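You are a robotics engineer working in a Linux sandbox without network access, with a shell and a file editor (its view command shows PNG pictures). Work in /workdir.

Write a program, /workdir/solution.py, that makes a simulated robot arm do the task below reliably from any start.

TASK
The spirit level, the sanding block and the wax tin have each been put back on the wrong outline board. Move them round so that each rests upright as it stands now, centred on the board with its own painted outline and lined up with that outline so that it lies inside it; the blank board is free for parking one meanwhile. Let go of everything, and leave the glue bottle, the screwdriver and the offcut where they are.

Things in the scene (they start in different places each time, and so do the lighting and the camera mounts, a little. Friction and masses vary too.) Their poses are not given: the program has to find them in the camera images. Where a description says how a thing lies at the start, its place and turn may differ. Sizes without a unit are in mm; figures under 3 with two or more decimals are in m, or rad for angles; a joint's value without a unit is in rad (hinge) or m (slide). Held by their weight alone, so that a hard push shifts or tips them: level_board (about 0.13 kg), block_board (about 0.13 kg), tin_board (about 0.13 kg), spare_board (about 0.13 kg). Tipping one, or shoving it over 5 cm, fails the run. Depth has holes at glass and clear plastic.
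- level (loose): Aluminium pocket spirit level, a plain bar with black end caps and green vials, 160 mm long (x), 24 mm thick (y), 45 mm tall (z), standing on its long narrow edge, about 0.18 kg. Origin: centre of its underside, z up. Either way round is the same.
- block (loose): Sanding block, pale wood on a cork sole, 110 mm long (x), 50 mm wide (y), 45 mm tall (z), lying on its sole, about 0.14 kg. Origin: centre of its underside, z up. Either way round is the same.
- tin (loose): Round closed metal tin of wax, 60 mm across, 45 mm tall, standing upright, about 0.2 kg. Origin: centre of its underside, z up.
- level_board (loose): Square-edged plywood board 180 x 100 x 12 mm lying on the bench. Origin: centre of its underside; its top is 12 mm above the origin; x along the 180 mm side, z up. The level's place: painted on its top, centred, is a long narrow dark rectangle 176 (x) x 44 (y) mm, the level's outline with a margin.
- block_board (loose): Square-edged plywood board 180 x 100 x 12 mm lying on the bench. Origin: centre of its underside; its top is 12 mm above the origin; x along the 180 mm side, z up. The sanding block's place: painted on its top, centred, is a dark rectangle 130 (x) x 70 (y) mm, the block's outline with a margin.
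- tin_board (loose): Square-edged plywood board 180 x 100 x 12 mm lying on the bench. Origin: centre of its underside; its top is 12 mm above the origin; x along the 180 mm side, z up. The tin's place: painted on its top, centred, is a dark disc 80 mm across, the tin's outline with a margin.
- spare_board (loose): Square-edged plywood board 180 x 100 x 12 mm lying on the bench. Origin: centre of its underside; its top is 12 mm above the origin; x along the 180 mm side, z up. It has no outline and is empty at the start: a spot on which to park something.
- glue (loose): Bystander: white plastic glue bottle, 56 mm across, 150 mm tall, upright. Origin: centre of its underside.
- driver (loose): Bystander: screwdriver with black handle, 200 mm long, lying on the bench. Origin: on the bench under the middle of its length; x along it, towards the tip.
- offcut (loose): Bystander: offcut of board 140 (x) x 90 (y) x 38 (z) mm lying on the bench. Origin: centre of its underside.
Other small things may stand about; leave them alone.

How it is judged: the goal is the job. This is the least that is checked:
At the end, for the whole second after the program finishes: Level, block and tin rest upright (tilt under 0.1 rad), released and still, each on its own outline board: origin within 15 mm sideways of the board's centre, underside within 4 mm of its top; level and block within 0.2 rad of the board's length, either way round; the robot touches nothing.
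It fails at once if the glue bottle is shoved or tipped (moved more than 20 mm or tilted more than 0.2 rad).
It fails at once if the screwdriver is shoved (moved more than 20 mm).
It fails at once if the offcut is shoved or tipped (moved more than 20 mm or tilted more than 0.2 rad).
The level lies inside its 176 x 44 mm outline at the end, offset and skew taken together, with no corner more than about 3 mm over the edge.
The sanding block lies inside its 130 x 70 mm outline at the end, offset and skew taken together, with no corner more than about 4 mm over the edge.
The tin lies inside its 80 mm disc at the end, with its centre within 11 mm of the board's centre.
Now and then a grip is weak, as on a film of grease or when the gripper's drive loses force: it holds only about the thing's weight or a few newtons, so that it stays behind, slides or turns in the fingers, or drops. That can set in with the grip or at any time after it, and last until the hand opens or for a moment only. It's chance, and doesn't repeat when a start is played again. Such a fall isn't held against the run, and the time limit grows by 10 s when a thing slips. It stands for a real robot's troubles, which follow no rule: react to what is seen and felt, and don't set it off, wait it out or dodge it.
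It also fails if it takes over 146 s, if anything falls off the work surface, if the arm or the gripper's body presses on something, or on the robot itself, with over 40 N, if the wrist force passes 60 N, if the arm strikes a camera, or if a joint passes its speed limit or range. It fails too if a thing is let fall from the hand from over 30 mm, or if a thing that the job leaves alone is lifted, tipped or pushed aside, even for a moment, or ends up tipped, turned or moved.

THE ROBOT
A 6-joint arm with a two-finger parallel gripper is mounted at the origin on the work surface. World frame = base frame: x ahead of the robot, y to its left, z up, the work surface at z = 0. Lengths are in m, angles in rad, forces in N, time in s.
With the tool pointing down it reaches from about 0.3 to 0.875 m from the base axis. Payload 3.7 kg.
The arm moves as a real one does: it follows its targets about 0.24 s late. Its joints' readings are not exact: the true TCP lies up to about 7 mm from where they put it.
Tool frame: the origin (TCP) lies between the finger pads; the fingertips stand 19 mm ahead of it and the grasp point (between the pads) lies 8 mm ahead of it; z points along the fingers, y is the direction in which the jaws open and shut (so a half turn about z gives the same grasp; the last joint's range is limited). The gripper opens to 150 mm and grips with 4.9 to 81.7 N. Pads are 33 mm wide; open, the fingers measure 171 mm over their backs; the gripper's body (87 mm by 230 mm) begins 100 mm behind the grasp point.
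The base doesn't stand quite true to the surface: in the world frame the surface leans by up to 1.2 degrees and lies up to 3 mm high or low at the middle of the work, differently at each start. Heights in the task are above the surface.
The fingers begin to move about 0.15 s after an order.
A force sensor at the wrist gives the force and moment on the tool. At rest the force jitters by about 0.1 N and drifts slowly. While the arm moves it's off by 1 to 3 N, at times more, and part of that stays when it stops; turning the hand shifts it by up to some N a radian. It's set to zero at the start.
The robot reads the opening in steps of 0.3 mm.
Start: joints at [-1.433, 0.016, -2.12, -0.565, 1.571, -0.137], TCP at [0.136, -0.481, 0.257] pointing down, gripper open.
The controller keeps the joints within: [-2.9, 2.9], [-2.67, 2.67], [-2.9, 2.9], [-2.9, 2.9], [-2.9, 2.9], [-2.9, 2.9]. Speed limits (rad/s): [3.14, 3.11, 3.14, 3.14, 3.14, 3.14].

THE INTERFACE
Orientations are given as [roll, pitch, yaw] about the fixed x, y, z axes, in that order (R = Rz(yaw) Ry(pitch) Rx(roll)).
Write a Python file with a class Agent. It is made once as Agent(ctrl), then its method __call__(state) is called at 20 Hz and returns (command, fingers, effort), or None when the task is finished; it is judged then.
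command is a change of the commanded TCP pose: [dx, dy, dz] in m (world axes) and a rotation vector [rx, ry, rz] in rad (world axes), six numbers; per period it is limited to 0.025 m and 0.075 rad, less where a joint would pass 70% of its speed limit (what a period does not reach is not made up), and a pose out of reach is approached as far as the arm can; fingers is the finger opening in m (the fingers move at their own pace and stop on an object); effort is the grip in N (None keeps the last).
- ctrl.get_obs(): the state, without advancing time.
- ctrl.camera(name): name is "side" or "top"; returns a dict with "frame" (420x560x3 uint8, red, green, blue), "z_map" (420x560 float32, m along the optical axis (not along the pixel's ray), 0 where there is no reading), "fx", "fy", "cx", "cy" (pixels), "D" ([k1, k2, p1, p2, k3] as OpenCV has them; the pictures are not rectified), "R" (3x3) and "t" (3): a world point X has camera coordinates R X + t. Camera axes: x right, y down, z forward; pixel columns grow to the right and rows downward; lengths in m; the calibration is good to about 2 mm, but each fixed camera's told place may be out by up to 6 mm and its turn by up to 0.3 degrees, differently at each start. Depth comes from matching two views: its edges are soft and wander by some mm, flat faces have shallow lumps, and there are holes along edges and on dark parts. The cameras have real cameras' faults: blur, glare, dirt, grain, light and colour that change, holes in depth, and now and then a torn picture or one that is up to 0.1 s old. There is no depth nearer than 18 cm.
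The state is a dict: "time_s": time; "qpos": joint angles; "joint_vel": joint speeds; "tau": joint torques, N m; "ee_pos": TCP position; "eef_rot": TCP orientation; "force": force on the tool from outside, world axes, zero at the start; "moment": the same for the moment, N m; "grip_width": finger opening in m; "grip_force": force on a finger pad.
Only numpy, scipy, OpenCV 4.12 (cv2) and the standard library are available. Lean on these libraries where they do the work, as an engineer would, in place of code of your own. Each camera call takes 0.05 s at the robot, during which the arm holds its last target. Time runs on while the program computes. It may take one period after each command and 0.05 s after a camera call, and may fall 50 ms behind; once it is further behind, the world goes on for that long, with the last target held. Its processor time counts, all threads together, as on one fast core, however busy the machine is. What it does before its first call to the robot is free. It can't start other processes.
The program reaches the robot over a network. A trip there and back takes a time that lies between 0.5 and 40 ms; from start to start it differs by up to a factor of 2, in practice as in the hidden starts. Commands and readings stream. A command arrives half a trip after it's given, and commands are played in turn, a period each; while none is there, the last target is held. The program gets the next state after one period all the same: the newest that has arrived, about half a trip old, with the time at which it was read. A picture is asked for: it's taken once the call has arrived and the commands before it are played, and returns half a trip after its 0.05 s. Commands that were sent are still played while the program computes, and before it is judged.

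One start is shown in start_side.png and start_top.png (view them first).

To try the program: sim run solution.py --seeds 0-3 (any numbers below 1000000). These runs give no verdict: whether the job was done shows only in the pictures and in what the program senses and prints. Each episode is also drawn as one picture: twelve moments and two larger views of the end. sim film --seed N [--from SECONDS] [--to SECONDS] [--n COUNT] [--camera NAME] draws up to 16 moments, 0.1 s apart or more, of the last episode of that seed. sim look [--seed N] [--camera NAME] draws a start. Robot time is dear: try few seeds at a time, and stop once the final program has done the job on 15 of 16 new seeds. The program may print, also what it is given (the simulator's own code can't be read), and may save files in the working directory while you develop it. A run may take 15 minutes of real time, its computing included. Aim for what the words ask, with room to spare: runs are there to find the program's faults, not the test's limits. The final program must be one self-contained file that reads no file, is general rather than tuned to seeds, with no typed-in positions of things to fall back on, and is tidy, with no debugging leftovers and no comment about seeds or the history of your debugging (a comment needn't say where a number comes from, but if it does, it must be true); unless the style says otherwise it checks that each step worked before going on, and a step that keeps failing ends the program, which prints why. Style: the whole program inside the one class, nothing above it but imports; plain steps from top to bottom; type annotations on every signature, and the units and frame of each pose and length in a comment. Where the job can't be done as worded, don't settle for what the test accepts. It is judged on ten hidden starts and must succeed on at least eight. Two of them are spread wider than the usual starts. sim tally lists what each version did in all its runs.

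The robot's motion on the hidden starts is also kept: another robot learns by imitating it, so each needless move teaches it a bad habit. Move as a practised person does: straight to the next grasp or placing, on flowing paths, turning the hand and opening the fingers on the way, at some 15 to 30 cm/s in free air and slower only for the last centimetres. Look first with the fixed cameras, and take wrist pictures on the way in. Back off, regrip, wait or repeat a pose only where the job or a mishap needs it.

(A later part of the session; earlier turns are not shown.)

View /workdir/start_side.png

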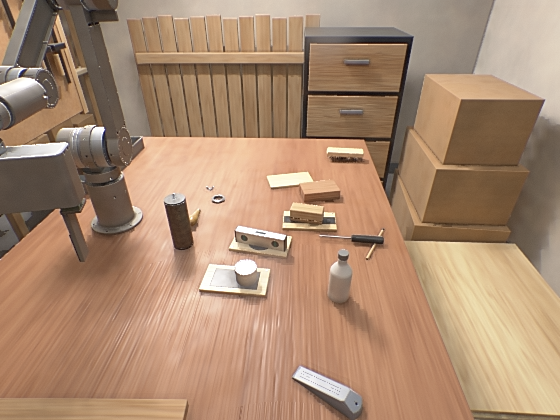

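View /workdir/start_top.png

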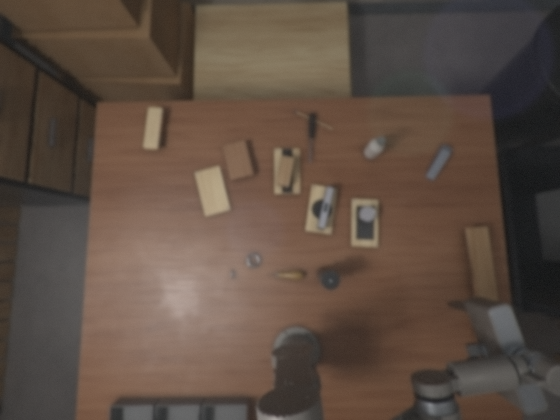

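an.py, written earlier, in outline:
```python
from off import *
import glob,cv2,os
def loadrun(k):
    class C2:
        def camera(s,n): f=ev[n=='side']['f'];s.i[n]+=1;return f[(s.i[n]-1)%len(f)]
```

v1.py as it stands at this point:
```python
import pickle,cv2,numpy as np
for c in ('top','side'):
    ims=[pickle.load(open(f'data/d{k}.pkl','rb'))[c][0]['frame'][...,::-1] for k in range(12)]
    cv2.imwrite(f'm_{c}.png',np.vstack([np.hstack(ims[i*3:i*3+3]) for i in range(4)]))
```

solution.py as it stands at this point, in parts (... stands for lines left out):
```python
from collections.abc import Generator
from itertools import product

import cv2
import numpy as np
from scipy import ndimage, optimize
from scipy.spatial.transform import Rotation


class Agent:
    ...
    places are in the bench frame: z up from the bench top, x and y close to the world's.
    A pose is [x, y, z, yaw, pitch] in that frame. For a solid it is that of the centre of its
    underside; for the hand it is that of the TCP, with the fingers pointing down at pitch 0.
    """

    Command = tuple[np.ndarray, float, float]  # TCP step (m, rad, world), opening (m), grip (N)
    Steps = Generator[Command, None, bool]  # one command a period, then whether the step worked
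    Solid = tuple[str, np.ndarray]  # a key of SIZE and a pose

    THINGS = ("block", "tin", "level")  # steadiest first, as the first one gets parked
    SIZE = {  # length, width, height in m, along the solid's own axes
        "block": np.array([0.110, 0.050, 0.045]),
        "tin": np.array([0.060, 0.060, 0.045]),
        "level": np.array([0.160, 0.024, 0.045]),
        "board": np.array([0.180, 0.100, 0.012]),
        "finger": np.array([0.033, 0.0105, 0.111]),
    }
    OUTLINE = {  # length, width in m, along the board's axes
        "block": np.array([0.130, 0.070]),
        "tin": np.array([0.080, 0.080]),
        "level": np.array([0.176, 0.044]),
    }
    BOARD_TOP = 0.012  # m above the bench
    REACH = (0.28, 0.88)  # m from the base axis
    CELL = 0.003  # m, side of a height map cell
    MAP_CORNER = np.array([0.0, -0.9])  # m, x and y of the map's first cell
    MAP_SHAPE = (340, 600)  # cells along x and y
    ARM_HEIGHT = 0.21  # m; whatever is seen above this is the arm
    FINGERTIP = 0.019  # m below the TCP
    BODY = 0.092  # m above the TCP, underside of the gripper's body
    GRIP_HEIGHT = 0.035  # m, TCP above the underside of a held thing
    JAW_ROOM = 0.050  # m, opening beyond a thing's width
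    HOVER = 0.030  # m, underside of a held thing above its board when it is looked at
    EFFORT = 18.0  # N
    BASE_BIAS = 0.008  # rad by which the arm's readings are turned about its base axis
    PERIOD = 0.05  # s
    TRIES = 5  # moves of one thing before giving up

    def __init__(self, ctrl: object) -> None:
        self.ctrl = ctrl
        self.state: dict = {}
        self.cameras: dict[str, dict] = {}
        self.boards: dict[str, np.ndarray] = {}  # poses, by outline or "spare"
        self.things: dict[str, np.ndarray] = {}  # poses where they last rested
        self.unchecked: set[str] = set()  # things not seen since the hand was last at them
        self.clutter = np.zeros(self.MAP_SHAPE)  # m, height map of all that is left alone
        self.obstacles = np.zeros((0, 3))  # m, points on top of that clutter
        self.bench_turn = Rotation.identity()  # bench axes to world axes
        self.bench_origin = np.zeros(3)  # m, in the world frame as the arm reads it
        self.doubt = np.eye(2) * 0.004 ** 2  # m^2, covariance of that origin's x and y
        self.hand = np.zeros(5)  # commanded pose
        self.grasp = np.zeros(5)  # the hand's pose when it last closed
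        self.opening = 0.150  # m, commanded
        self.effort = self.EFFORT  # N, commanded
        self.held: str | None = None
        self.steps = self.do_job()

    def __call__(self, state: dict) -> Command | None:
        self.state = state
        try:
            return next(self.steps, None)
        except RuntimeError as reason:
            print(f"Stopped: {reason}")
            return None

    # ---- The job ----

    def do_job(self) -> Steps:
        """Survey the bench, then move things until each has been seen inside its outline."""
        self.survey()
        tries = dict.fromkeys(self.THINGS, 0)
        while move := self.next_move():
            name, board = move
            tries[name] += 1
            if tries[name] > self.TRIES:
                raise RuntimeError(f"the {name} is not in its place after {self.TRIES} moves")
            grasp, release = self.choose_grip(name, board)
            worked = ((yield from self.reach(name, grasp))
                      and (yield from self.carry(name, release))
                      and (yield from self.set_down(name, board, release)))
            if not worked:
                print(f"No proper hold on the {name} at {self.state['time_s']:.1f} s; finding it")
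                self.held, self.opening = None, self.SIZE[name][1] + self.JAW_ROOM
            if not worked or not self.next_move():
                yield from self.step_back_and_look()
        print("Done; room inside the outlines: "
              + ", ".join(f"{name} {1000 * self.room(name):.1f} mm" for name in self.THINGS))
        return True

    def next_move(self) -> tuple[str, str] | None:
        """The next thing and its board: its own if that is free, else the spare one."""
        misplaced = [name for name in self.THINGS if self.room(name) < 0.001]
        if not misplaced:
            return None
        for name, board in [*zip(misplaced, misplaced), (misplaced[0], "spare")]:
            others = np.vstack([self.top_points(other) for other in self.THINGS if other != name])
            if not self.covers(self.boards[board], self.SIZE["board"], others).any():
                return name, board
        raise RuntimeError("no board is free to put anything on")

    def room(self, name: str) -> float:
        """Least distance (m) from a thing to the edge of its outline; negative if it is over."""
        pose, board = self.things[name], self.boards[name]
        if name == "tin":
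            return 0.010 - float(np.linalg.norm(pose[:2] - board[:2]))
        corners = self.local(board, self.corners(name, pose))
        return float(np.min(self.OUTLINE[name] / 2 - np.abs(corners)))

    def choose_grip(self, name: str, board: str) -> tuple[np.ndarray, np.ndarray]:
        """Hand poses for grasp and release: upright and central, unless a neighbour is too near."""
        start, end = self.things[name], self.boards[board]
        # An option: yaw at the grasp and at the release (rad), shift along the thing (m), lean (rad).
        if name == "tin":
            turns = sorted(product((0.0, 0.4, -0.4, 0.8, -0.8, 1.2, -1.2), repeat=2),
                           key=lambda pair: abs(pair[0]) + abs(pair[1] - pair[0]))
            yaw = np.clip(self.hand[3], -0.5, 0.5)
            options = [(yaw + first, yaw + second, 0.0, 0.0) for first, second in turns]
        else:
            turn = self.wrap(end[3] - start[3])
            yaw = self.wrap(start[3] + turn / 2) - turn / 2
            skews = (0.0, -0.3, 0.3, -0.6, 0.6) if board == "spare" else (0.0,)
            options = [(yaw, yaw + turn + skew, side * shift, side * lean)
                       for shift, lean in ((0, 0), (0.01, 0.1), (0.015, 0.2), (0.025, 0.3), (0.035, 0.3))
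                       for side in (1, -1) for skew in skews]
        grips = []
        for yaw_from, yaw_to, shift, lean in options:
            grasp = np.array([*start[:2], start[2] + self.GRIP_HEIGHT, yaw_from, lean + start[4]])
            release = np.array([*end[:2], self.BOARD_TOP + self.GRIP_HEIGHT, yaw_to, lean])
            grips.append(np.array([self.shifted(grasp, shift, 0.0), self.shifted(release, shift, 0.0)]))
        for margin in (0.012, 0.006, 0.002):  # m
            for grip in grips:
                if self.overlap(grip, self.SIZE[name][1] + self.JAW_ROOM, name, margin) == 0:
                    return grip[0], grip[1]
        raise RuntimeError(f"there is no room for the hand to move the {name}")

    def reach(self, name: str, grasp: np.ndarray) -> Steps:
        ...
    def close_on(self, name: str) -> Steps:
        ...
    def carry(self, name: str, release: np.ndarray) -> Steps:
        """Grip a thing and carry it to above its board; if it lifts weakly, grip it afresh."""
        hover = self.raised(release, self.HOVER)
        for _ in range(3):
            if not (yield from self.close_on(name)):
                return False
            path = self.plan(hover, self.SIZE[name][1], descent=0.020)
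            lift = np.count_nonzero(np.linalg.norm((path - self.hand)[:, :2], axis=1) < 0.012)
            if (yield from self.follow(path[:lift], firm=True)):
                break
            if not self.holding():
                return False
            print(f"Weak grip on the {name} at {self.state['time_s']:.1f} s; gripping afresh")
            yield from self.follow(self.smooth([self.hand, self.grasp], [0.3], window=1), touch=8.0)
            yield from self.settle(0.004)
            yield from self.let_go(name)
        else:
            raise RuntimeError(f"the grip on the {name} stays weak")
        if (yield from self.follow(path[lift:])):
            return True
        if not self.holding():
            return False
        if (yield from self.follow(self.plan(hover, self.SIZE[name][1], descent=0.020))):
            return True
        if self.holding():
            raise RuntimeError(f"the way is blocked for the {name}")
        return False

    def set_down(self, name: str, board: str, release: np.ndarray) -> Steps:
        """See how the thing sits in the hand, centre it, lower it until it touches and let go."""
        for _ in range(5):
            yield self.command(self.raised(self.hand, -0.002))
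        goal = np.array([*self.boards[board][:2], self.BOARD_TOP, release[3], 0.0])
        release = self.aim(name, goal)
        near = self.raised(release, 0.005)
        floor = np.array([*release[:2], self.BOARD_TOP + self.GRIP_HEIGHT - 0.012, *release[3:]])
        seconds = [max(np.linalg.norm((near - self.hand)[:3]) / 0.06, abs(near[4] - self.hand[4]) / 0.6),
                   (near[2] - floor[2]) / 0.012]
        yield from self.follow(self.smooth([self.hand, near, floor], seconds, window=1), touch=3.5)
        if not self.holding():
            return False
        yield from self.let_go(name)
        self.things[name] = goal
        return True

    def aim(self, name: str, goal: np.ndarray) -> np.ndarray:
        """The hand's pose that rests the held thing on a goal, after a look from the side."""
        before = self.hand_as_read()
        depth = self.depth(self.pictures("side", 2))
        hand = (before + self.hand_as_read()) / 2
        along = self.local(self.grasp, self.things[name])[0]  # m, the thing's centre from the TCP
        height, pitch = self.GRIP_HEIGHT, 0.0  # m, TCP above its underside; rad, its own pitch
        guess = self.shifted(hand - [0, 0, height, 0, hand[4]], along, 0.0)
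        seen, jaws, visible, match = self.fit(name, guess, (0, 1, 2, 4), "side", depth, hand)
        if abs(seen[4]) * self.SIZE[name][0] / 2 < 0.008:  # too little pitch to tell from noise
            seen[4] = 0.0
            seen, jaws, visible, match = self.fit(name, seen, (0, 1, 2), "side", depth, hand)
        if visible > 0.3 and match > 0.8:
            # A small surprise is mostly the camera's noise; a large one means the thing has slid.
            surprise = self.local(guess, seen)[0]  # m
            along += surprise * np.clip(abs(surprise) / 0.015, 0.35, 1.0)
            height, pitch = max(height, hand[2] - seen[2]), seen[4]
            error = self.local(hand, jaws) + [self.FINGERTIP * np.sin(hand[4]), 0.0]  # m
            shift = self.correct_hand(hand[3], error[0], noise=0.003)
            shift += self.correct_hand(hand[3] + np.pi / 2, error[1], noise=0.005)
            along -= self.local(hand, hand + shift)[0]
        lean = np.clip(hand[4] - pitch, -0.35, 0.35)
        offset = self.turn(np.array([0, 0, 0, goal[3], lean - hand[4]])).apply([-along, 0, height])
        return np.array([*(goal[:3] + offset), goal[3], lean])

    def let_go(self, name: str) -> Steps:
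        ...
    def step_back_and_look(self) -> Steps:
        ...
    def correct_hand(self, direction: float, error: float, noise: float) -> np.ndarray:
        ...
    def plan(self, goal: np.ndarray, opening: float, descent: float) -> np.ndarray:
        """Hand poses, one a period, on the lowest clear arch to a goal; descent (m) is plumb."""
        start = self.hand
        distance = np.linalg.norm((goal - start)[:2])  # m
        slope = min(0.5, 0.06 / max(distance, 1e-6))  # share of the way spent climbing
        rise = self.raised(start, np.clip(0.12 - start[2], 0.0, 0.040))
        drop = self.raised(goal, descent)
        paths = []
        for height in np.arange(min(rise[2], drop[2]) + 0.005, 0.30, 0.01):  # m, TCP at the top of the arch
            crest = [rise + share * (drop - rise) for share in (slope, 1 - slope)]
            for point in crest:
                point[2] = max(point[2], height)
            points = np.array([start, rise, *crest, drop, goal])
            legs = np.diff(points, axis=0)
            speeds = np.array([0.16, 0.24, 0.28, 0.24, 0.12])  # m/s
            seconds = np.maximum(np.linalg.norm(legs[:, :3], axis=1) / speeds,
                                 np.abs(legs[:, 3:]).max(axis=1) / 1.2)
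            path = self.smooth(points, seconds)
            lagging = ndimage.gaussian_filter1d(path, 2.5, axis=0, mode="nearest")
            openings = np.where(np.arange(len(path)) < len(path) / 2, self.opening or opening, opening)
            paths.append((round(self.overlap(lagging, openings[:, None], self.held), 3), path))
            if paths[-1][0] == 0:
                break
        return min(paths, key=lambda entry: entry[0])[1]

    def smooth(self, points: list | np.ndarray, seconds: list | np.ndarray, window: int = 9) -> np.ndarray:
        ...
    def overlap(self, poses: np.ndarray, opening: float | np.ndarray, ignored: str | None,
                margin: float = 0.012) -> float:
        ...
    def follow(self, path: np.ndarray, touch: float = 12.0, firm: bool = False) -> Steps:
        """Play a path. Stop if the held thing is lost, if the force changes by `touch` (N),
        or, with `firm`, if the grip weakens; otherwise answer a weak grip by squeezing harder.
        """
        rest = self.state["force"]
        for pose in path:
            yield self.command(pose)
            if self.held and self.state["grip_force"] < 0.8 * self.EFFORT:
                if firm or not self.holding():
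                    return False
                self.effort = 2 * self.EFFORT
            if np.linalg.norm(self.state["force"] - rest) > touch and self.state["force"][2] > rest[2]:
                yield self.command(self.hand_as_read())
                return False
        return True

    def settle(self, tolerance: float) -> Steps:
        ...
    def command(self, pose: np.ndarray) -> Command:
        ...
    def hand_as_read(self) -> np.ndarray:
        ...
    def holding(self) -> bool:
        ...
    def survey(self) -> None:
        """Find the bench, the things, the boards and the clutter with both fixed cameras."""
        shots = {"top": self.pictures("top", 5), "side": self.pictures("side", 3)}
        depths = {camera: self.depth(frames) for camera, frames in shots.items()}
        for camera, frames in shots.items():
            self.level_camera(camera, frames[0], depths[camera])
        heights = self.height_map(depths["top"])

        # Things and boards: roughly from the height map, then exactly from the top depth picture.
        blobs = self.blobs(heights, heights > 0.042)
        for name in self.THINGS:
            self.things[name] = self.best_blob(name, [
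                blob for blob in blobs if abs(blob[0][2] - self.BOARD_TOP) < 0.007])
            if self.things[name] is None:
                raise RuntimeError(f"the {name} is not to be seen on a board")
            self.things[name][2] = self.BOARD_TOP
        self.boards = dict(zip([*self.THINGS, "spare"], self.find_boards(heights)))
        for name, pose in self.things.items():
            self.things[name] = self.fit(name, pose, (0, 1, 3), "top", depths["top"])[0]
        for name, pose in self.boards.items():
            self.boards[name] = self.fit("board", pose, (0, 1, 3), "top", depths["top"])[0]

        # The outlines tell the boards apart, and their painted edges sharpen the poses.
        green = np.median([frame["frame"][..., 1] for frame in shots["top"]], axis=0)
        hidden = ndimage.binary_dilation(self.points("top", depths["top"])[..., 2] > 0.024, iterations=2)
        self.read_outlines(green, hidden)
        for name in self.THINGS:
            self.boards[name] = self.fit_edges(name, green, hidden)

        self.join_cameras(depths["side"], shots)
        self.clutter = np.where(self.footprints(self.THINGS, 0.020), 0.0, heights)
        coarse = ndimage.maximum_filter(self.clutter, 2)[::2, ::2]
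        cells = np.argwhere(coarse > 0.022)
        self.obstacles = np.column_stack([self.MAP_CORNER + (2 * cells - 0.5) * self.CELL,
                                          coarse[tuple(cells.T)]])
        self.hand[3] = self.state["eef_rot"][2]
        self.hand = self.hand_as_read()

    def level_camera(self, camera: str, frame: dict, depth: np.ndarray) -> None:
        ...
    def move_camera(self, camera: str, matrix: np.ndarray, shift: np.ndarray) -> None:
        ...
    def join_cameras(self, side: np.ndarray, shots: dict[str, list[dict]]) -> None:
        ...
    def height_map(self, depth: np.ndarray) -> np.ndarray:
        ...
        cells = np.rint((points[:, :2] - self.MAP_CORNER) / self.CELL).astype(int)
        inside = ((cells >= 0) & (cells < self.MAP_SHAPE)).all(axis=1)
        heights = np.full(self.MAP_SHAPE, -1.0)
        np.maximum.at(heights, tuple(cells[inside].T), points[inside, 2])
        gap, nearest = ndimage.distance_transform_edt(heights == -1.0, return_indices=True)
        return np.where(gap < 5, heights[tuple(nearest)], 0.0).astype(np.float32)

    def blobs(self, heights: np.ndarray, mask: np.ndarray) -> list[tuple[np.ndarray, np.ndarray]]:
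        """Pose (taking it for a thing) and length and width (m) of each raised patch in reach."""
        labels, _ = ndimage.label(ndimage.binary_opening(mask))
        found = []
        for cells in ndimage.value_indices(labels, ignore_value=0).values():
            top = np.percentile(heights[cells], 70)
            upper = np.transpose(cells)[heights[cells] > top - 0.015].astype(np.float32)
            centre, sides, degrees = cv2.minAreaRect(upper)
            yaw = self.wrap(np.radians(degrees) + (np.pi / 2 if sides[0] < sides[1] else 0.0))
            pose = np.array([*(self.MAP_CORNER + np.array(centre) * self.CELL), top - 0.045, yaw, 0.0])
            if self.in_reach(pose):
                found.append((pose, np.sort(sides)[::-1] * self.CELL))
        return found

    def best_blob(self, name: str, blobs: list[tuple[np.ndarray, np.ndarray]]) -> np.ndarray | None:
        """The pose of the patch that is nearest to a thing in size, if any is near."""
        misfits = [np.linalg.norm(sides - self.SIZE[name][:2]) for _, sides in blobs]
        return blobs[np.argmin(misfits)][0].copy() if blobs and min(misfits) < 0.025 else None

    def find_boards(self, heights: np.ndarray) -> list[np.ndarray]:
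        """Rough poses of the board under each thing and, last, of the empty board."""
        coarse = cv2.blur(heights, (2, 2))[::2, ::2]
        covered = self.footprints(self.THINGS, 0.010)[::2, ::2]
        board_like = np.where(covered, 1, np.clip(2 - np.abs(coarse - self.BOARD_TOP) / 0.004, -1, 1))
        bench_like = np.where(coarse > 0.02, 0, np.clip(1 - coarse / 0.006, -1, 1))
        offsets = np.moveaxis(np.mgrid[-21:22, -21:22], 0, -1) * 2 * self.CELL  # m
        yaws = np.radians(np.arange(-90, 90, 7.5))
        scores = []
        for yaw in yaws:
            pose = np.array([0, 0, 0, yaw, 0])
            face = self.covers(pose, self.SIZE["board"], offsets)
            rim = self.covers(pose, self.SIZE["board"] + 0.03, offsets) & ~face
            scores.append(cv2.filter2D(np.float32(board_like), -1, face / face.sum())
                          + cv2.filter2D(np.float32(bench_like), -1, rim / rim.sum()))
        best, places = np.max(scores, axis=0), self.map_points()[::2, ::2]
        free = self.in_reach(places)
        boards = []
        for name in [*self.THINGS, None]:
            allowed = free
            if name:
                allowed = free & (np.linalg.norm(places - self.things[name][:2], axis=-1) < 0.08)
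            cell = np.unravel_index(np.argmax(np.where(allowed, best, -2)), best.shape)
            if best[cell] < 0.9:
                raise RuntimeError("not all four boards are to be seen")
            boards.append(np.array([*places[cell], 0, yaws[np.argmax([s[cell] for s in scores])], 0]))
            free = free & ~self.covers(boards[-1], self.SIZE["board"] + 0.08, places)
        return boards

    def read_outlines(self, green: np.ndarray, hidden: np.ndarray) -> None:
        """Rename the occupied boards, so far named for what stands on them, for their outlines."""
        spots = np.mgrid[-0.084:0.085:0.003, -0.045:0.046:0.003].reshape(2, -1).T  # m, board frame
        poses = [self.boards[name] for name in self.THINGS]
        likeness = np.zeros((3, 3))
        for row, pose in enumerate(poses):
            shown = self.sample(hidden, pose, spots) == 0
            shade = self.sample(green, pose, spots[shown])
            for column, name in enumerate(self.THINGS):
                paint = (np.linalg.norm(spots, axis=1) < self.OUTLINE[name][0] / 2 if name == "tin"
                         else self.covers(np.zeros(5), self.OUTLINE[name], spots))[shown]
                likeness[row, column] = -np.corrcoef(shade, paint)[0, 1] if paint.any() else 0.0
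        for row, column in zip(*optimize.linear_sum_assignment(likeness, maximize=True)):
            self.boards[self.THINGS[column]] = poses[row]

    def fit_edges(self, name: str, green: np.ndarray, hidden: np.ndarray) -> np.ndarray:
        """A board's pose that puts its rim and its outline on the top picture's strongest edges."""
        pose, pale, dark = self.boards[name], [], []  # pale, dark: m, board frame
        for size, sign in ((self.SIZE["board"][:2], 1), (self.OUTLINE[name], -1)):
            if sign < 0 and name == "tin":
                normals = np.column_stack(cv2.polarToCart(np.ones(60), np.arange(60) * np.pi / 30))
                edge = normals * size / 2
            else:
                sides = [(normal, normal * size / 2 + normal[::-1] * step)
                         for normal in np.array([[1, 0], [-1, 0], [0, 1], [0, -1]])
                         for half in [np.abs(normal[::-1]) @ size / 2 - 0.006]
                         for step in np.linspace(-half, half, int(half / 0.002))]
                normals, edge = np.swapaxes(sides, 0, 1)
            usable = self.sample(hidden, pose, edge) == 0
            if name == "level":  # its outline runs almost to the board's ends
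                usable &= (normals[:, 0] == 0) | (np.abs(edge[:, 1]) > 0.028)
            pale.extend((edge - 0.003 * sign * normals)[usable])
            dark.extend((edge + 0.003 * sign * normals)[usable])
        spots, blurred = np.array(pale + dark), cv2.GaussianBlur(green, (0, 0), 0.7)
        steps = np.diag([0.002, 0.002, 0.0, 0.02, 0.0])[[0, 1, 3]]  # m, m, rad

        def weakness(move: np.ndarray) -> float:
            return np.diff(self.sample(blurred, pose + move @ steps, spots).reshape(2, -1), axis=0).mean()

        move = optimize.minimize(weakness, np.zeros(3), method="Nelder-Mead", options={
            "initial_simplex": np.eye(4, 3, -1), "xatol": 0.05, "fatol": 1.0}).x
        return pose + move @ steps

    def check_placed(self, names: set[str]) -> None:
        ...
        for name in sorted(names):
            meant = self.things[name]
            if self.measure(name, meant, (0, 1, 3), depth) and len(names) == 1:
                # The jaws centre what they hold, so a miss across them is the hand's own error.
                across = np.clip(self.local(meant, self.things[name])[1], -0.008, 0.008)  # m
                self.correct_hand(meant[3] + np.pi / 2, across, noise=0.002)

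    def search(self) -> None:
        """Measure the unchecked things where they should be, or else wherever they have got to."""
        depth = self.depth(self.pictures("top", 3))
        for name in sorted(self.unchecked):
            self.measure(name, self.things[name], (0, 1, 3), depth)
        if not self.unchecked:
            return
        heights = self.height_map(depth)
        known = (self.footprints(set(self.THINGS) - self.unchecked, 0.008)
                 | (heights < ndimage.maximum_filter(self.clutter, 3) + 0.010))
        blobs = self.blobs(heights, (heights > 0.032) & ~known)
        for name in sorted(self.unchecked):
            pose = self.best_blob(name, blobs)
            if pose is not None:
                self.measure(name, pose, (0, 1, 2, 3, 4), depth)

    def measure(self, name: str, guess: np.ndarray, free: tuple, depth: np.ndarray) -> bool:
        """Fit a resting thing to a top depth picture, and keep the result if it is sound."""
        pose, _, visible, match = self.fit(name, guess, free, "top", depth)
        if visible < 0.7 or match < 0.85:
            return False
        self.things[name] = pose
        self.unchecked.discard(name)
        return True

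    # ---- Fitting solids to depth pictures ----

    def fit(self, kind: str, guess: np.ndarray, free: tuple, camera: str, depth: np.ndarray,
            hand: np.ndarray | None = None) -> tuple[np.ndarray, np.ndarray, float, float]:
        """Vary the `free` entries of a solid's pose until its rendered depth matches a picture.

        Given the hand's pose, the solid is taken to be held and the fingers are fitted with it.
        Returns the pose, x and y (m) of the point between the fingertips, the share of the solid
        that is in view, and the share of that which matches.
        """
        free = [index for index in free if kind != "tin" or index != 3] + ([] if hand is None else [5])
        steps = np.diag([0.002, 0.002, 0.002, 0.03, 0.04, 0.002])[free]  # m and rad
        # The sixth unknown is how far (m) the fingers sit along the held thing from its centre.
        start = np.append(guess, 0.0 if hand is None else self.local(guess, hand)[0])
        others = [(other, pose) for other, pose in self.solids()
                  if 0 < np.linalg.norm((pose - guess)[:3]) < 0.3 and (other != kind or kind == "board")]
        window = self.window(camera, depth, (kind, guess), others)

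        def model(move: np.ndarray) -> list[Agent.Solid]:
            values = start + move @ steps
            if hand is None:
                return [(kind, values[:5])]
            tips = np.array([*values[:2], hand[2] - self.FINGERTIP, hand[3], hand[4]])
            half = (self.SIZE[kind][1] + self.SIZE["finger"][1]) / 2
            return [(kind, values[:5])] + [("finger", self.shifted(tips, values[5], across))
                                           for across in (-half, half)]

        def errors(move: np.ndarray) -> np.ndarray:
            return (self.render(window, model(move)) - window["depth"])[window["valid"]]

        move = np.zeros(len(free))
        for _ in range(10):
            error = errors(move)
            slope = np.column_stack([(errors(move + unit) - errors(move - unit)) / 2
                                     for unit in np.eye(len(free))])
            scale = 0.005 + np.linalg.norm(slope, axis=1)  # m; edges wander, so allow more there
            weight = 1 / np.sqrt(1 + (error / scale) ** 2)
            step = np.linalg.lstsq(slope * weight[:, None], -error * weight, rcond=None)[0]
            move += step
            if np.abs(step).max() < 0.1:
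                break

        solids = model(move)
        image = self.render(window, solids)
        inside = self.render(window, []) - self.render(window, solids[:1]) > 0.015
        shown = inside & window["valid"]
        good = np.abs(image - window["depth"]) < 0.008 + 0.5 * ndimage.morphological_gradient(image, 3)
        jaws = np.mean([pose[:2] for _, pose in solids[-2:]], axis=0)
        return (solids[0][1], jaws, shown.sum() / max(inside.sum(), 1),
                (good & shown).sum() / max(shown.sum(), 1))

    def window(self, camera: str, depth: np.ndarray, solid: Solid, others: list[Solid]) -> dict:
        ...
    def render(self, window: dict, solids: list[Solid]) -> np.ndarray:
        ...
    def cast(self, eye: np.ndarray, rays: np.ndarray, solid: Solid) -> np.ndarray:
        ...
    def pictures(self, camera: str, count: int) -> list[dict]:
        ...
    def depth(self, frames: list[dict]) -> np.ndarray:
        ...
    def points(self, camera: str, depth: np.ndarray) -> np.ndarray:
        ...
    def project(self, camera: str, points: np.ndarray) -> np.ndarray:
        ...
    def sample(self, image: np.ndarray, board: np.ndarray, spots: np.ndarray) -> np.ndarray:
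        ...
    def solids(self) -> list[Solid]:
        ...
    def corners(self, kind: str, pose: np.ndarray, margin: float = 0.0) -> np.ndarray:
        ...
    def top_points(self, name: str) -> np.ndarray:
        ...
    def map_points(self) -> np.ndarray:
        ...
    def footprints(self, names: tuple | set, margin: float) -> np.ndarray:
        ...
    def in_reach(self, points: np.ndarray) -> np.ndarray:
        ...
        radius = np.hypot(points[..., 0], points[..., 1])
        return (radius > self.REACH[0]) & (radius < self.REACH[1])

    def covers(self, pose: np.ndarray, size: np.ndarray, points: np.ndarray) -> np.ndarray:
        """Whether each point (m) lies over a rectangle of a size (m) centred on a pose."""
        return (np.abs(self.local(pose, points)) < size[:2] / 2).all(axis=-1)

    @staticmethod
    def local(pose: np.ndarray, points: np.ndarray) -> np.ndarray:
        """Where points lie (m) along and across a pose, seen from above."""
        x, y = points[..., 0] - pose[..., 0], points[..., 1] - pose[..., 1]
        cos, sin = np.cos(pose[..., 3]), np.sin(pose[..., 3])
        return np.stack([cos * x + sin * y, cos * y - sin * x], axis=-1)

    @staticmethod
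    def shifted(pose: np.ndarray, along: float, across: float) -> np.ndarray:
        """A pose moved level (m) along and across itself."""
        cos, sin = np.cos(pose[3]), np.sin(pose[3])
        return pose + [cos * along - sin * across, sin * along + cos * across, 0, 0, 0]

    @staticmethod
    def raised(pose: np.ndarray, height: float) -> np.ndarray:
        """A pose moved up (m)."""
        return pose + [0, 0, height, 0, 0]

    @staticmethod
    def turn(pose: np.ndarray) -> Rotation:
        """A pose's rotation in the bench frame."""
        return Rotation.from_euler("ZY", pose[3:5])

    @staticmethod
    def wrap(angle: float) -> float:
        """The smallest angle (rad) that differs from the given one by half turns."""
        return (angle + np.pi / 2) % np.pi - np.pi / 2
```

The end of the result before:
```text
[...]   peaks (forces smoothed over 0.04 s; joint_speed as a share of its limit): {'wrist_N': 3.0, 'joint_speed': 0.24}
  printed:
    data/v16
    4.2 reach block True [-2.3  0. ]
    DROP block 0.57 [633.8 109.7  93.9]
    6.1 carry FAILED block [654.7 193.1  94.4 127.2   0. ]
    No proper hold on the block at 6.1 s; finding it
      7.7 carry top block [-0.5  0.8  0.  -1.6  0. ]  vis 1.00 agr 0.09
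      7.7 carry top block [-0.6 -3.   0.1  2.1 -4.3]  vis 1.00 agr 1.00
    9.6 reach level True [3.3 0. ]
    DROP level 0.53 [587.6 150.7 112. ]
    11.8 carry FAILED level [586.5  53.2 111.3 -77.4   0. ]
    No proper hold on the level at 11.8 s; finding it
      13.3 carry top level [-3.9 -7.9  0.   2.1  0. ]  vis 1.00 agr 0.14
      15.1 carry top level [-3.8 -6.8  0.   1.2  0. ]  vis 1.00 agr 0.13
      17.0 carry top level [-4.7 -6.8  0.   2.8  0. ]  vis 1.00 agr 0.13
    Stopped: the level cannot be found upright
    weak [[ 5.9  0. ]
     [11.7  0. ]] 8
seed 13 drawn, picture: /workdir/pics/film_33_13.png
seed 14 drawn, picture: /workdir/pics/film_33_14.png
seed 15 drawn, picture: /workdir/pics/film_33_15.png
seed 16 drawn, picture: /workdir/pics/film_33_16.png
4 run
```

```bash
cd /workdir; python3 -c "
import cv2,numpy as np
r=[]
for s in (13,14,15,16):
    im=cv2.imread(f'pics/film_33_{s}.png')[675:];r.append(np.hstack([cv2.resize(im[130:330,150:450],None,fx=2.2,fy=2.2),cv2.resize(im[160:360,760:1060],None,fx=2.2,fy=2.2)]))
cv2.imwrite('a.png',np.vstack(r))"; sim tally | tail -2
```

View /workdir/a.png

```text
version 7, inj.py: 4 runs, on seeds 13-16; peak wrist force 9 N, highest fall 66 mm, largest shift of a thing to be left alone 21 mm
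The program as it stands hasn't run.
```

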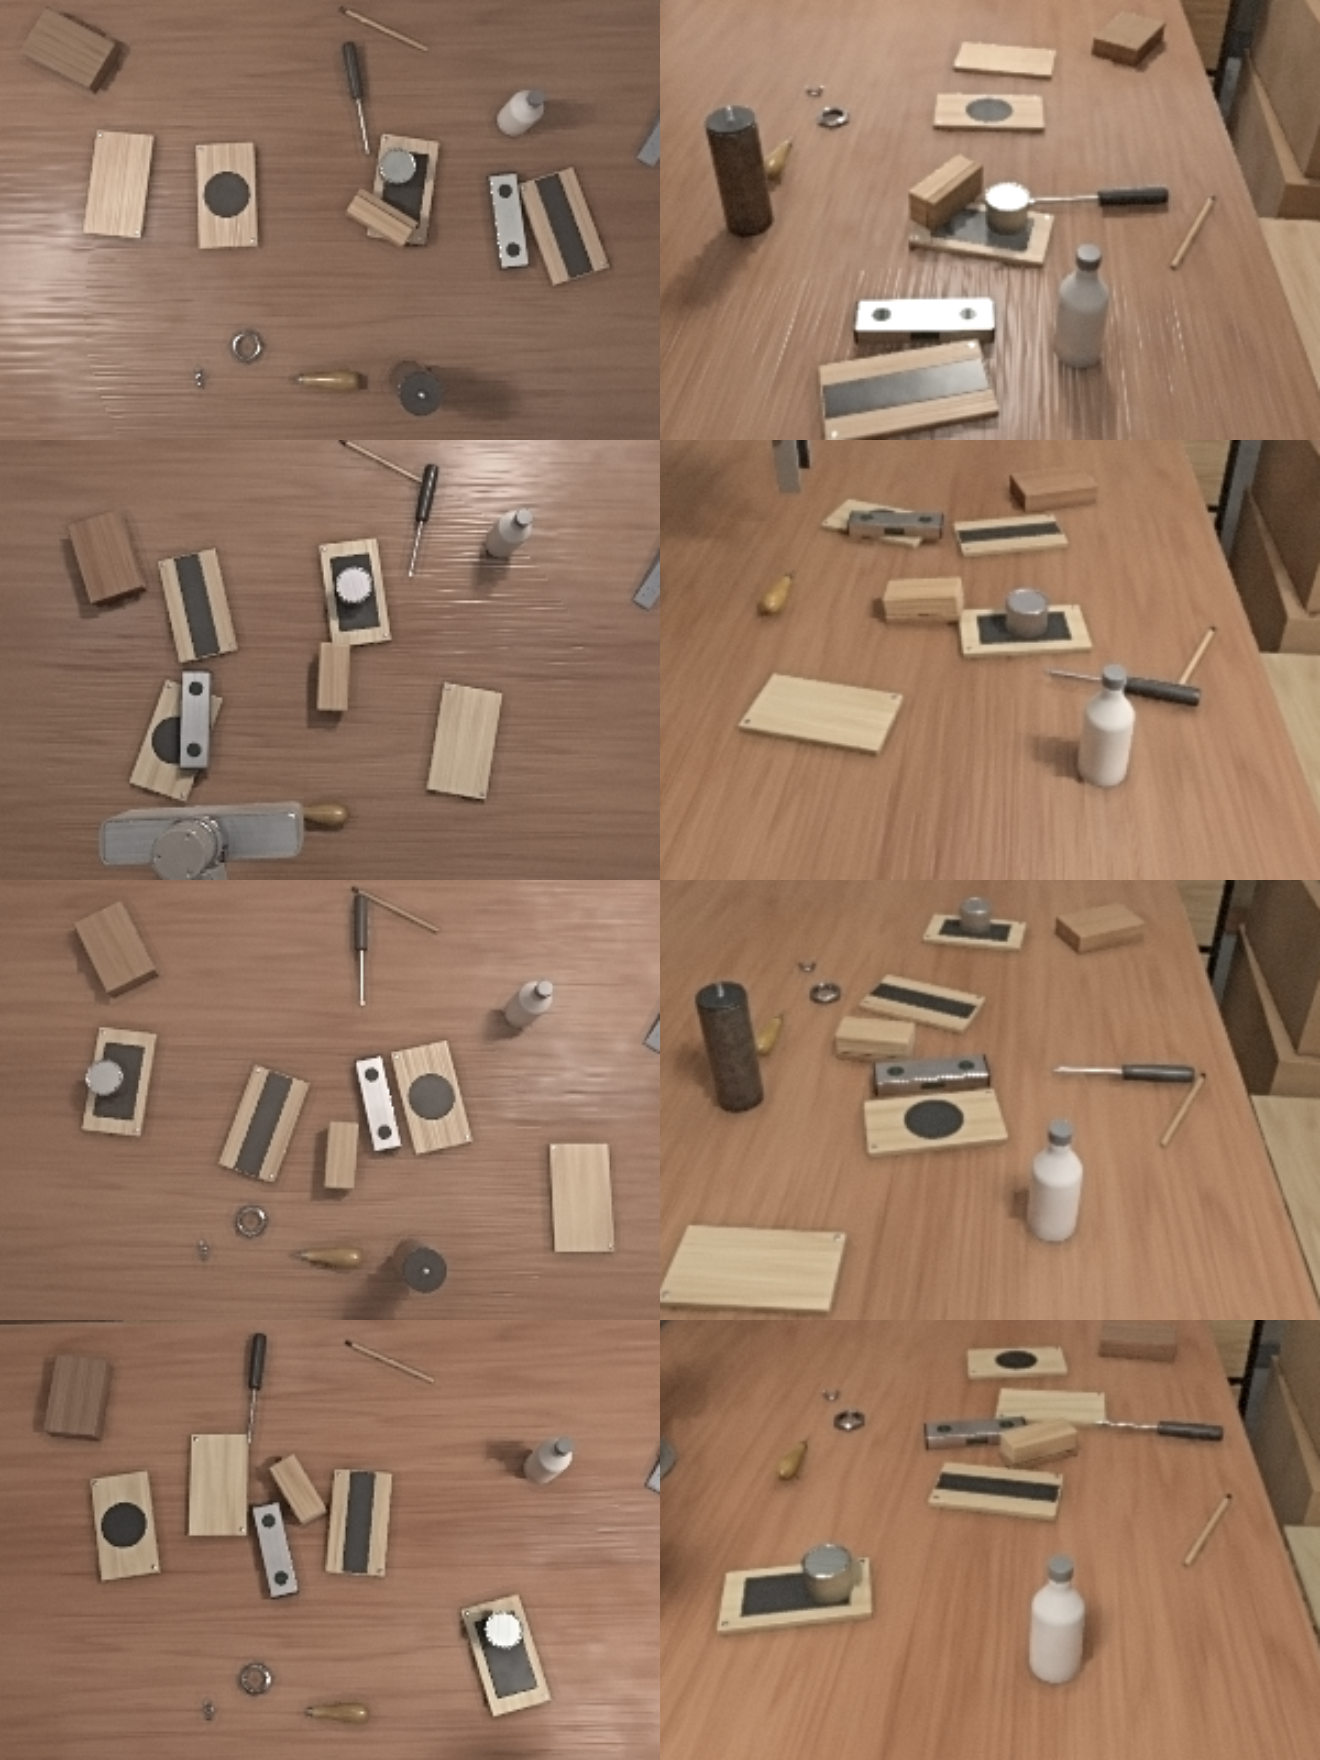

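```bash
cd /workdir; python3 - <<'E'
s=open('solution.py').read()
def sub(a,b,new):
    global s
    i=s.index(a);j=s.index(b,i);s=s[:i]+new+s[j:]
def rep(a,b):
    global s
    assert s.count(a)==1,(a,s.count(a));s=s.replace(a,b)
rep("from itertools import product\n","from itertools import product\nfrom typing import Any\n")
rep("ctrl: object","ctrl: Any")
rep("TRIES = 5  # moves of one thing before giving up","TRIES = 3  # failures of one step before giving up")
sub("    def do_job(","    def room(",'''    def do_job(self) -> Steps:
        """Survey the bench, then move things until each has been seen inside its outline."""
        for attempt in range(1, self.TRIES + 1):
            try:
                self.survey()
                break
            except RuntimeError:
                if attempt == self.TRIES:
                    raise
        tries = dict.fromkeys(self.THINGS, 0)
        while self.misplaced():
            name, board, grasp, release = self.next_move()
            if tries[name] == self.TRIES:
                raise RuntimeError(f"{self.TRIES} tries have not got the {name} into its place")
            worked = ((yield from self.reach(name, grasp))
                      and (yield from self.carry(name, release))
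                      and (yield from self.set_down(name, board, release)))
            if not worked or board == name:
                tries[name] += 1
            if not worked:
                print(f"No proper hold on the {name} at {self.state['time_s']:.1f} s; finding it")
                self.held, self.opening = None, self.SIZE[name][1] + self.JAW_ROOM
            if not worked or not self.misplaced():
                yield from self.step_back_and_look()
        print("Done; room inside the outlines: "
              + ", ".join(f"{name} {1000 * self.room(name):.1f} mm" for name in self.THINGS))
        return True

    def misplaced(self) -> list[str]:
        """The things that do not lie inside their own outlines."""
        return [name for name in self.THINGS if self.room(name) < 0.001]

    def next_move(self) -> tuple[str, str, np.ndarray, np.ndarray]:
        """Thing, board, grasp and release pose: to its own board if free, else to the spare one."""
        misplaced = self.misplaced()
        for name, board in [*zip(misplaced, misplaced), *product(misplaced, ["spare"])]:
            others = np.vstack([self.top_points(other) for other in self.THINGS if other != name])
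            if not self.covers(self.boards[board], self.SIZE["board"], others).any():
                if grip := self.choose_grip(name, board):
                    return name, board, *grip
        raise RuntimeError(f"there is no room to move the {' or the '.join(misplaced)}")

''')
rep("board: str) -> tuple[np.ndarray, np.ndarray]:","board: str) -> tuple[np.ndarray, np.ndarray] | None:")
rep("""        raise RuntimeError(f"there is no room for the hand to move the {name}")
""","        return None\n")
rep("""        grips = []
        for yaw_from, yaw_to, shift, lean in options:
            grasp = np.array([*start[:2], start[2] + self.GRIP_HEIGHT, yaw_from, lean + start[4]])
            release = np.array([*end[:2], self.BOARD_TOP + self.GRIP_HEIGHT, yaw_to, lean])
""","""        # m, TCP above the underside; on the bare bench the fingertips must still clear the boards.
        height = max(self.GRIP_HEIGHT, self.BOARD_TOP + self.FINGERTIP + 0.010 - start[2])
        grips = []
        for yaw_from, yaw_to, shift, lean in options:
            grasp = np.array([*start[:2], start[2] + height, yaw_from, lean + start[4]])
            release = np.array([*end[:2], self.BOARD_TOP + height, yaw_to, lean])
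""")
rep("""        for _ in range(3):
            if not (yield from self.close_on""","""        for _ in range(self.TRIES):
            if not (yield from self.close_on""")
sub("        if (yield from self.follow(path[lift:])):","    def set_down(",'''        path = path[lift:]
        for _ in range(self.TRIES):
            if (yield from self.follow(path)):
                return True
            if not self.holding():
                return False
            path = self.plan(hover, self.SIZE[name][1], descent=0.020)
        raise RuntimeError(f"the way is blocked for the {name}")

''')
sub("        seconds = [max(np.linalg.norm((near","        if not self.holding():\n            return False\n        yield from self.let_go",'''        approach = max(np.linalg.norm((near - self.hand)[:3]) / 0.06, abs(near[4] - self.hand[4]) / 0.6)
        creep = (near[2] - floor[2]) / 0.012  # s
        path = self.smooth([self.hand, near, floor], [approach, creep], window=1)
        slow = int((approach + self.LAG) / self.PERIOD)  # from here on the force is quiet
        if (yield from self.follow(path[:slow], touch=6.0)):
            yield from self.follow(path[slow:], touch=3.0)
''')
rep("    PERIOD = 0.05  # s\n","    PERIOD = 0.05  # s\n    LAG = 0.24  # s by which the arm trails its target\n")
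rep("""        height, pitch = self.GRIP_HEIGHT, 0.0  # m, TCP above its underside; rad, its own pitch
""","""        height = self.grasp[2] - self.things[name][2]  # m, TCP above its underside
        pitch = 0.0  # rad, the thing's own
""")
rep("""        \"\"\"Play a path. Stop if the held thing is lost, if the force changes by `touch` (N),
        or, with `firm`, if the grip weakens; otherwise answer a weak grip by squeezing harder.
""","""        \"\"\"Play a path. Stop at a bump, at an upward push of `touch` (N) or if the held thing is lost.

        A weakening grip stops it too if it has to be `firm`; otherwise the fingers squeeze harder.
""")
rep("""            if np.linalg.norm(self.state["force"] - rest) > touch and self.state["force"][2] > rest[2]:
""","""            push = self.state["force"] - rest  # N, world axes
            if push[2] > touch or np.linalg.norm(push) > 15.0:
""")
rep("""            openings = np.where(np.arange(len(path)) < len(path) / 2, self.opening or opening, opening)
            paths.append((round(self.overlap(lagging, openings[:, None], self.held), 3), path))
""","""            openings = np.full((len(path), 1), opening)  # m
            if not self.held:
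                openings[:len(path) // 2] = self.opening
            paths.append((round(self.overlap(lagging, openings, self.held), 3), path))
""")
rep("""        shots = {"top\"""","""        self.things, self.boards = {}, {}
        shots = {"top\"""")
rep("""            self.things[name] = self.best_blob(name, [
                blob for blob in blobs if abs(blob[0][2] - self.BOARD_TOP) < 0.007])
            if self.things[name] is None:
                raise RuntimeError(f"the {name} is not to be seen on a board")
            self.things[name][2] = self.BOARD_TOP
""","""            pose = self.best_blob(blobs, self.SIZE[name], self.BOARD_TOP - 0.007, self.BOARD_TOP + 0.007)
            if pose is None:
                raise RuntimeError(f"the {name} is not to be seen on a board")
            self.things[name] = np.array([*pose[:2], self.BOARD_TOP, *pose[3:]])
""")
rep("""        green = np.median([frame["frame"][..., 1] for frame in shots["top"]], axis=0)
        hidden = ndimage.binary_dilation(self.points("top", depths["top"])[..., 2] > 0.024, iterations=2)
""","""        green, hidden = self.shades(shots["top"], depths["top"])
""")
sub("    def blobs(","    def find_boards(",'''    def blobs(self, heights: np.ndarray, mask: np.ndarray) -> list[Blob]:
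        """The top face of each masked patch of the height map that is within reach."""
        labels, _ = ndimage.label(ndimage.binary_opening(mask))
        found = []
        for cells in ndimage.value_indices(labels, ignore_value=0).values():
            top = np.percentile(heights[cells], 70)  # m
            upper = np.transpose(cells)[heights[cells] > top - 0.015].astype(np.float32)
            centre, sides, degrees = cv2.minAreaRect(upper)
            yaw = self.wrap(np.radians(degrees) + (np.pi / 2 if sides[0] < sides[1] else 0.0))
            pose = np.array([*(self.MAP_CORNER + np.array(centre) * self.CELL), top, yaw, 0.0])
            if self.in_reach(pose):
                found.append((pose, np.sort(sides)[::-1] * self.CELL))
        return found

    def best_blob(self, blobs: list[Blob], size: np.ndarray, low: float, high: float) -> np.ndarray | None:
        """The pose of the patch most like a box of a size (m), its underside from low to high (m)."""
        boxes = [(np.linalg.norm(sides - size[:2]), self.raised(top, -size[2])) for top, sides in blobs]
        boxes = [(misfit, pose) for misfit, pose in boxes if misfit < 0.025 and low < pose[2] < high]
        return min(boxes, key=lambda box: box[0])[1] if boxes else None

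''')
rep("""    Solid = tuple[str, np.ndarray]  # a key of SIZE and a pose
""","""    Solid = tuple[str, np.ndarray]  # a key of SIZE and a pose
    Blob = tuple[np.ndarray, np.ndarray]  # pose of a top face; its length and width (m)
""")
rep("""    def read_outlines(""",'''    def shades(self, frames: list[dict], depth: np.ndarray) -> tuple[np.ndarray, np.ndarray]:
        """The top pictures' green channel, and the pixels where something may hide a board."""
        green = np.median([frame["frame"][..., 1] for frame in frames], axis=0)
        return green, ndimage.binary_dilation(self.points("top", depth)[..., 2] > 0.024, iterations=2)

    def read_outlines(''')
rep("""        for row, column in zip(*optimize""","""        np.fill_diagonal(likeness, -1.0)  # every thing starts on a wrong board
        for row, column in zip(*optimize""")
sub("        pose, pale, dark = self.boards","        spots, blurred =",'''        pose, pale, dark = self.boards[name], [], []  # pale, dark: spots in m, board frame
        for size, sign in ((self.SIZE["board"][:2], 1), (self.OUTLINE[name], -1)):
            edge, normals = self.rim(size, disc=sign < 0 and name == "tin")
            usable = self.sample(hidden, pose, edge) == 0
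            if name == "level":  # its outline runs almost to the board's ends
                usable &= (normals[:, 0] == 0) | (np.abs(edge[:, 1]) > 0.028)
            pale.extend((edge - 0.003 * sign * normals)[usable])
            dark.extend((edge + 0.003 * sign * normals)[usable])
''')
rep("""    @staticmethod
    def local(""",'''    @staticmethod
    def rim(size: np.ndarray, disc: bool) -> tuple[np.ndarray, np.ndarray]:
        """Points (m, from its centre) and outward normals round a rectangle or disc of a size (m)."""
        if disc:
            angles = np.linspace(0, 2 * np.pi, 60, endpoint=False)
            normals = np.column_stack([np.cos(angles), np.sin(angles)])
            return normals * size / 2, normals
        points, normals = [], []
        for normal in np.array([[1, 0], [-1, 0], [0, 1], [0, -1]]):
            half = np.abs(normal[::-1]) @ size / 2 - 0.006  # m, stopping short of the corners
            for step in np.linspace(-half, half, int(half / 0.002)):
                points.append(normal * size / 2 + normal[::-1] * step)
                normals.append(normal)
        return np.array(points), np.array(normals)

    @staticmethod
    def local(''')
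sub("    def search(","    # ---- Fitting",'''    def search(self) -> None:
        """Measure all things in view; find those that are not where they should be."""
        frames = self.pictures("top", 3)
        depth = self.depth(frames)
        for name in self.THINGS:
            self.measure(name, self.things[name], (0, 1, 3), depth)
        if not self.unchecked and not self.misplaced():
            return
        heights = self.height_map(depth)
        for name in sorted(self.unchecked):
            known = (self.footprints(set(self.THINGS) - self.unchecked, 0.008)
                     | (heights < ndimage.maximum_filter(self.clutter, 3) + 0.008))
            blobs = self.blobs(heights, (heights > 0.019) & ~known)
            pose = self.best_blob(blobs, self.SIZE[name], -0.005, 0.025)
            if pose is not None:
                self.measure(name, pose, (0, 1, 2, 3, 4), depth)
            elif name == "level" and self.best_blob(blobs, self.SIZE[name][[0, 2, 1]], -0.01, 0.02) is not None:
                raise RuntimeError("the level has fallen on its side, and I cannot stand it up")

        # A falling thing may have shifted a board.
        green, hidden = self.shades(frames, depth)
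        for name in self.THINGS:
            pose, _, visible, match = self.fit("board", self.boards[name], (0, 1, 3), "top", depth)
            if visible > 0.8 and match > 0.9 and not self.unchecked:
                self.boards[name] = pose
                self.boards[name] = self.fit_edges(name, green, hidden)

    def measure(self, name: str, guess: np.ndarray, free: tuple, depth: np.ndarray) -> bool:
        """Fit a resting thing to a top depth picture; unless it is hidden, note if it is there."""
        pose, _, visible, match = self.fit(name, guess, free, "top", depth)
        if visible < 0.7:
            return False
        if match < 0.85:
            self.unchecked.add(name)
            return False
        self.things[name] = pose
        self.unchecked.discard(name)
        return True

''')
rep("solids[:1]) > 0.015","solids[:1]) > 0.010")
rep("# things not seen since the hand was last at them","# things not yet seen where they are meant to be")
open('solution.py','w').write(s)
E
cat > an6.py <<'E'
from an import *
from scipy import optimize
import solution
o=optimize.linear_sum_assignment
def spy(m,**k): print('  cyc %.2f vs %.2f'%(m[0,2]+m[1,0]+m[2,1],m[0,1]+m[1,2]+m[2,0]),end='');return o(m,**k)
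optimize.linear_sum_assignment=spy
ob=Agent.best_blob
def bb(s,b,size,lo,hi):
    r=ob(s,b,size,lo,hi);print(' ',np.sort([np.linalg.norm(x[1]-size[:2])*1e3 for x in b if lo<x[0][2]-size[2]<hi])[:2].round(),end='');return r
Agent.best_blob=bb
for k in range(12): a=mk(pickle.load(open(f'data/d{k}.pkl','rb')));print(' ',[a.next_move()[2][4]])
for k in range(13,18): a=loadrun(k)[0];print()
Agent.best_blob=ob;optimize.linear_sum_assignment=o
for k in range(14,18):
    a,ev,log=loadrun(k);old={n:b.copy() for n,b in a.boards.items()}
    for e in ev:
        if e['cam']=='top' and len(e['f'])==3:
            a.things=e['things'];a.pictures=lambda c,n:e['f'];a.unchecked={[l[3] for l in log if l[3] and l[0]['time_s']<e['s']['time_s']][-1]}
            t=time.process_time()
            try:a.search();print(k,a.unchecked,'t%.2f'%(time.process_time()-t),[(a.boards[n]-old[n])[[0,1,3]]*[1e3,1e3,57.3] for n in a.THINGS])
            except RuntimeError as x:print(k,x);break
E
OMP_NUM_THREADS=1 python3 an6.py
```

```text
  [ 6. 51.]  [ 5. 55.]  [ 6. 54.]  cyc 2.15 vs 0.61  [np.float64(0.0)]
  [ 6. 54.]  [ 6. 57.]  [ 6. 50.]  cyc 2.18 vs 0.67  [np.float64(0.0)]
  [ 5. 53.]  [ 4. 55.]  [10. 53.]  cyc 2.36 vs 0.96  [np.float64(0.0)]
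  [ 3. 55.]  [10. 52.]  [11. 56.]  cyc 2.39 vs 0.75  [np.float64(0.0)]
  [ 9. 52.]  [ 8. 51.]  [11. 60.]  cyc 2.53 vs 0.60  [np.float64(0.0)]
  [ 6. 50.]  [ 6. 52.]  [ 8. 58.]  cyc 2.15 vs 0.61  [np.float64(0.0)]
  [ 4. 54.]  [ 6. 55.]  [14. 53.]  cyc 2.64 vs 0.76  [np.float64(0.0)]
  [ 3. 53.]  [ 4. 52.]  [10. 56.]  cyc 2.44 vs 0.98  [np.float64(0.0)]
  [ 8. 47.]  [ 9. 52.]  [12. 59.]  cyc 2.26 vs 0.82  [np.float64(0.0)]
  [ 6. 47.]  [ 6. 52.]  [ 6. 57.]  cyc 2.39 vs 0.75  [np.float64(0.0)]
  [ 4. 47.]  [ 6. 54.]  [10. 55.]  cyc 2.48 vs 0.94  [np.float64(0.0)]
  [ 6. 57.]  [11. 53.]  [ 7. 56.]  cyc 2.47 vs 0.46  [np.float64(0.0)]
  [ 6. 47.]  [ 9. 54.]  [ 8. 55.]  cyc 2.19 vs 1.21
  [ 7. 50.]  [ 6. 54.]  [ 7. 56.]  cyc 2.44 vs 0.49
  [ 8. 52.]  [ 3. 48.]  [10. 62.]  cyc 2.52 vs 0.90
  [ 4. 52.]  [ 8. 52.]  [13. 57.]  cyc 1.89 vs 0.73
  [ 2. 52.]  [ 2. 52.]  [ 9. 56.]  cyc 2.19 vs 0.38
14 set() t0.10 [array([-0.1,  0. ,  0.1]), array([-0.2,  0. ,  0. ]), array([-0.3,  0.4,  0.3])]
14 the level has fallen on its side, and I cannot stand it up
15 set() t0.11 [array([ 0.6,  0.3, -0.2]), array([ 0.1, -0. ,  0. ]), array([ 0.4, -1.1, -0. ])]
15 the level has fallen on its side, and I cannot stand it up
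16 set() t0.09 [array([ 0. , -0.1, -0.1]), array([0., 0., 0.]), array([-0.4,  0.3,  0.1])]
16 the level has fallen on its side, and I cannot stand it up
17 set() t0.10 [array([ 0.1, -0. , -0. ]), array([ 0.2,  0. , -0. ]), array([0.2, 0.3, 0. ])]
17 the level has fallen on its side, and I cannot stand it up
```

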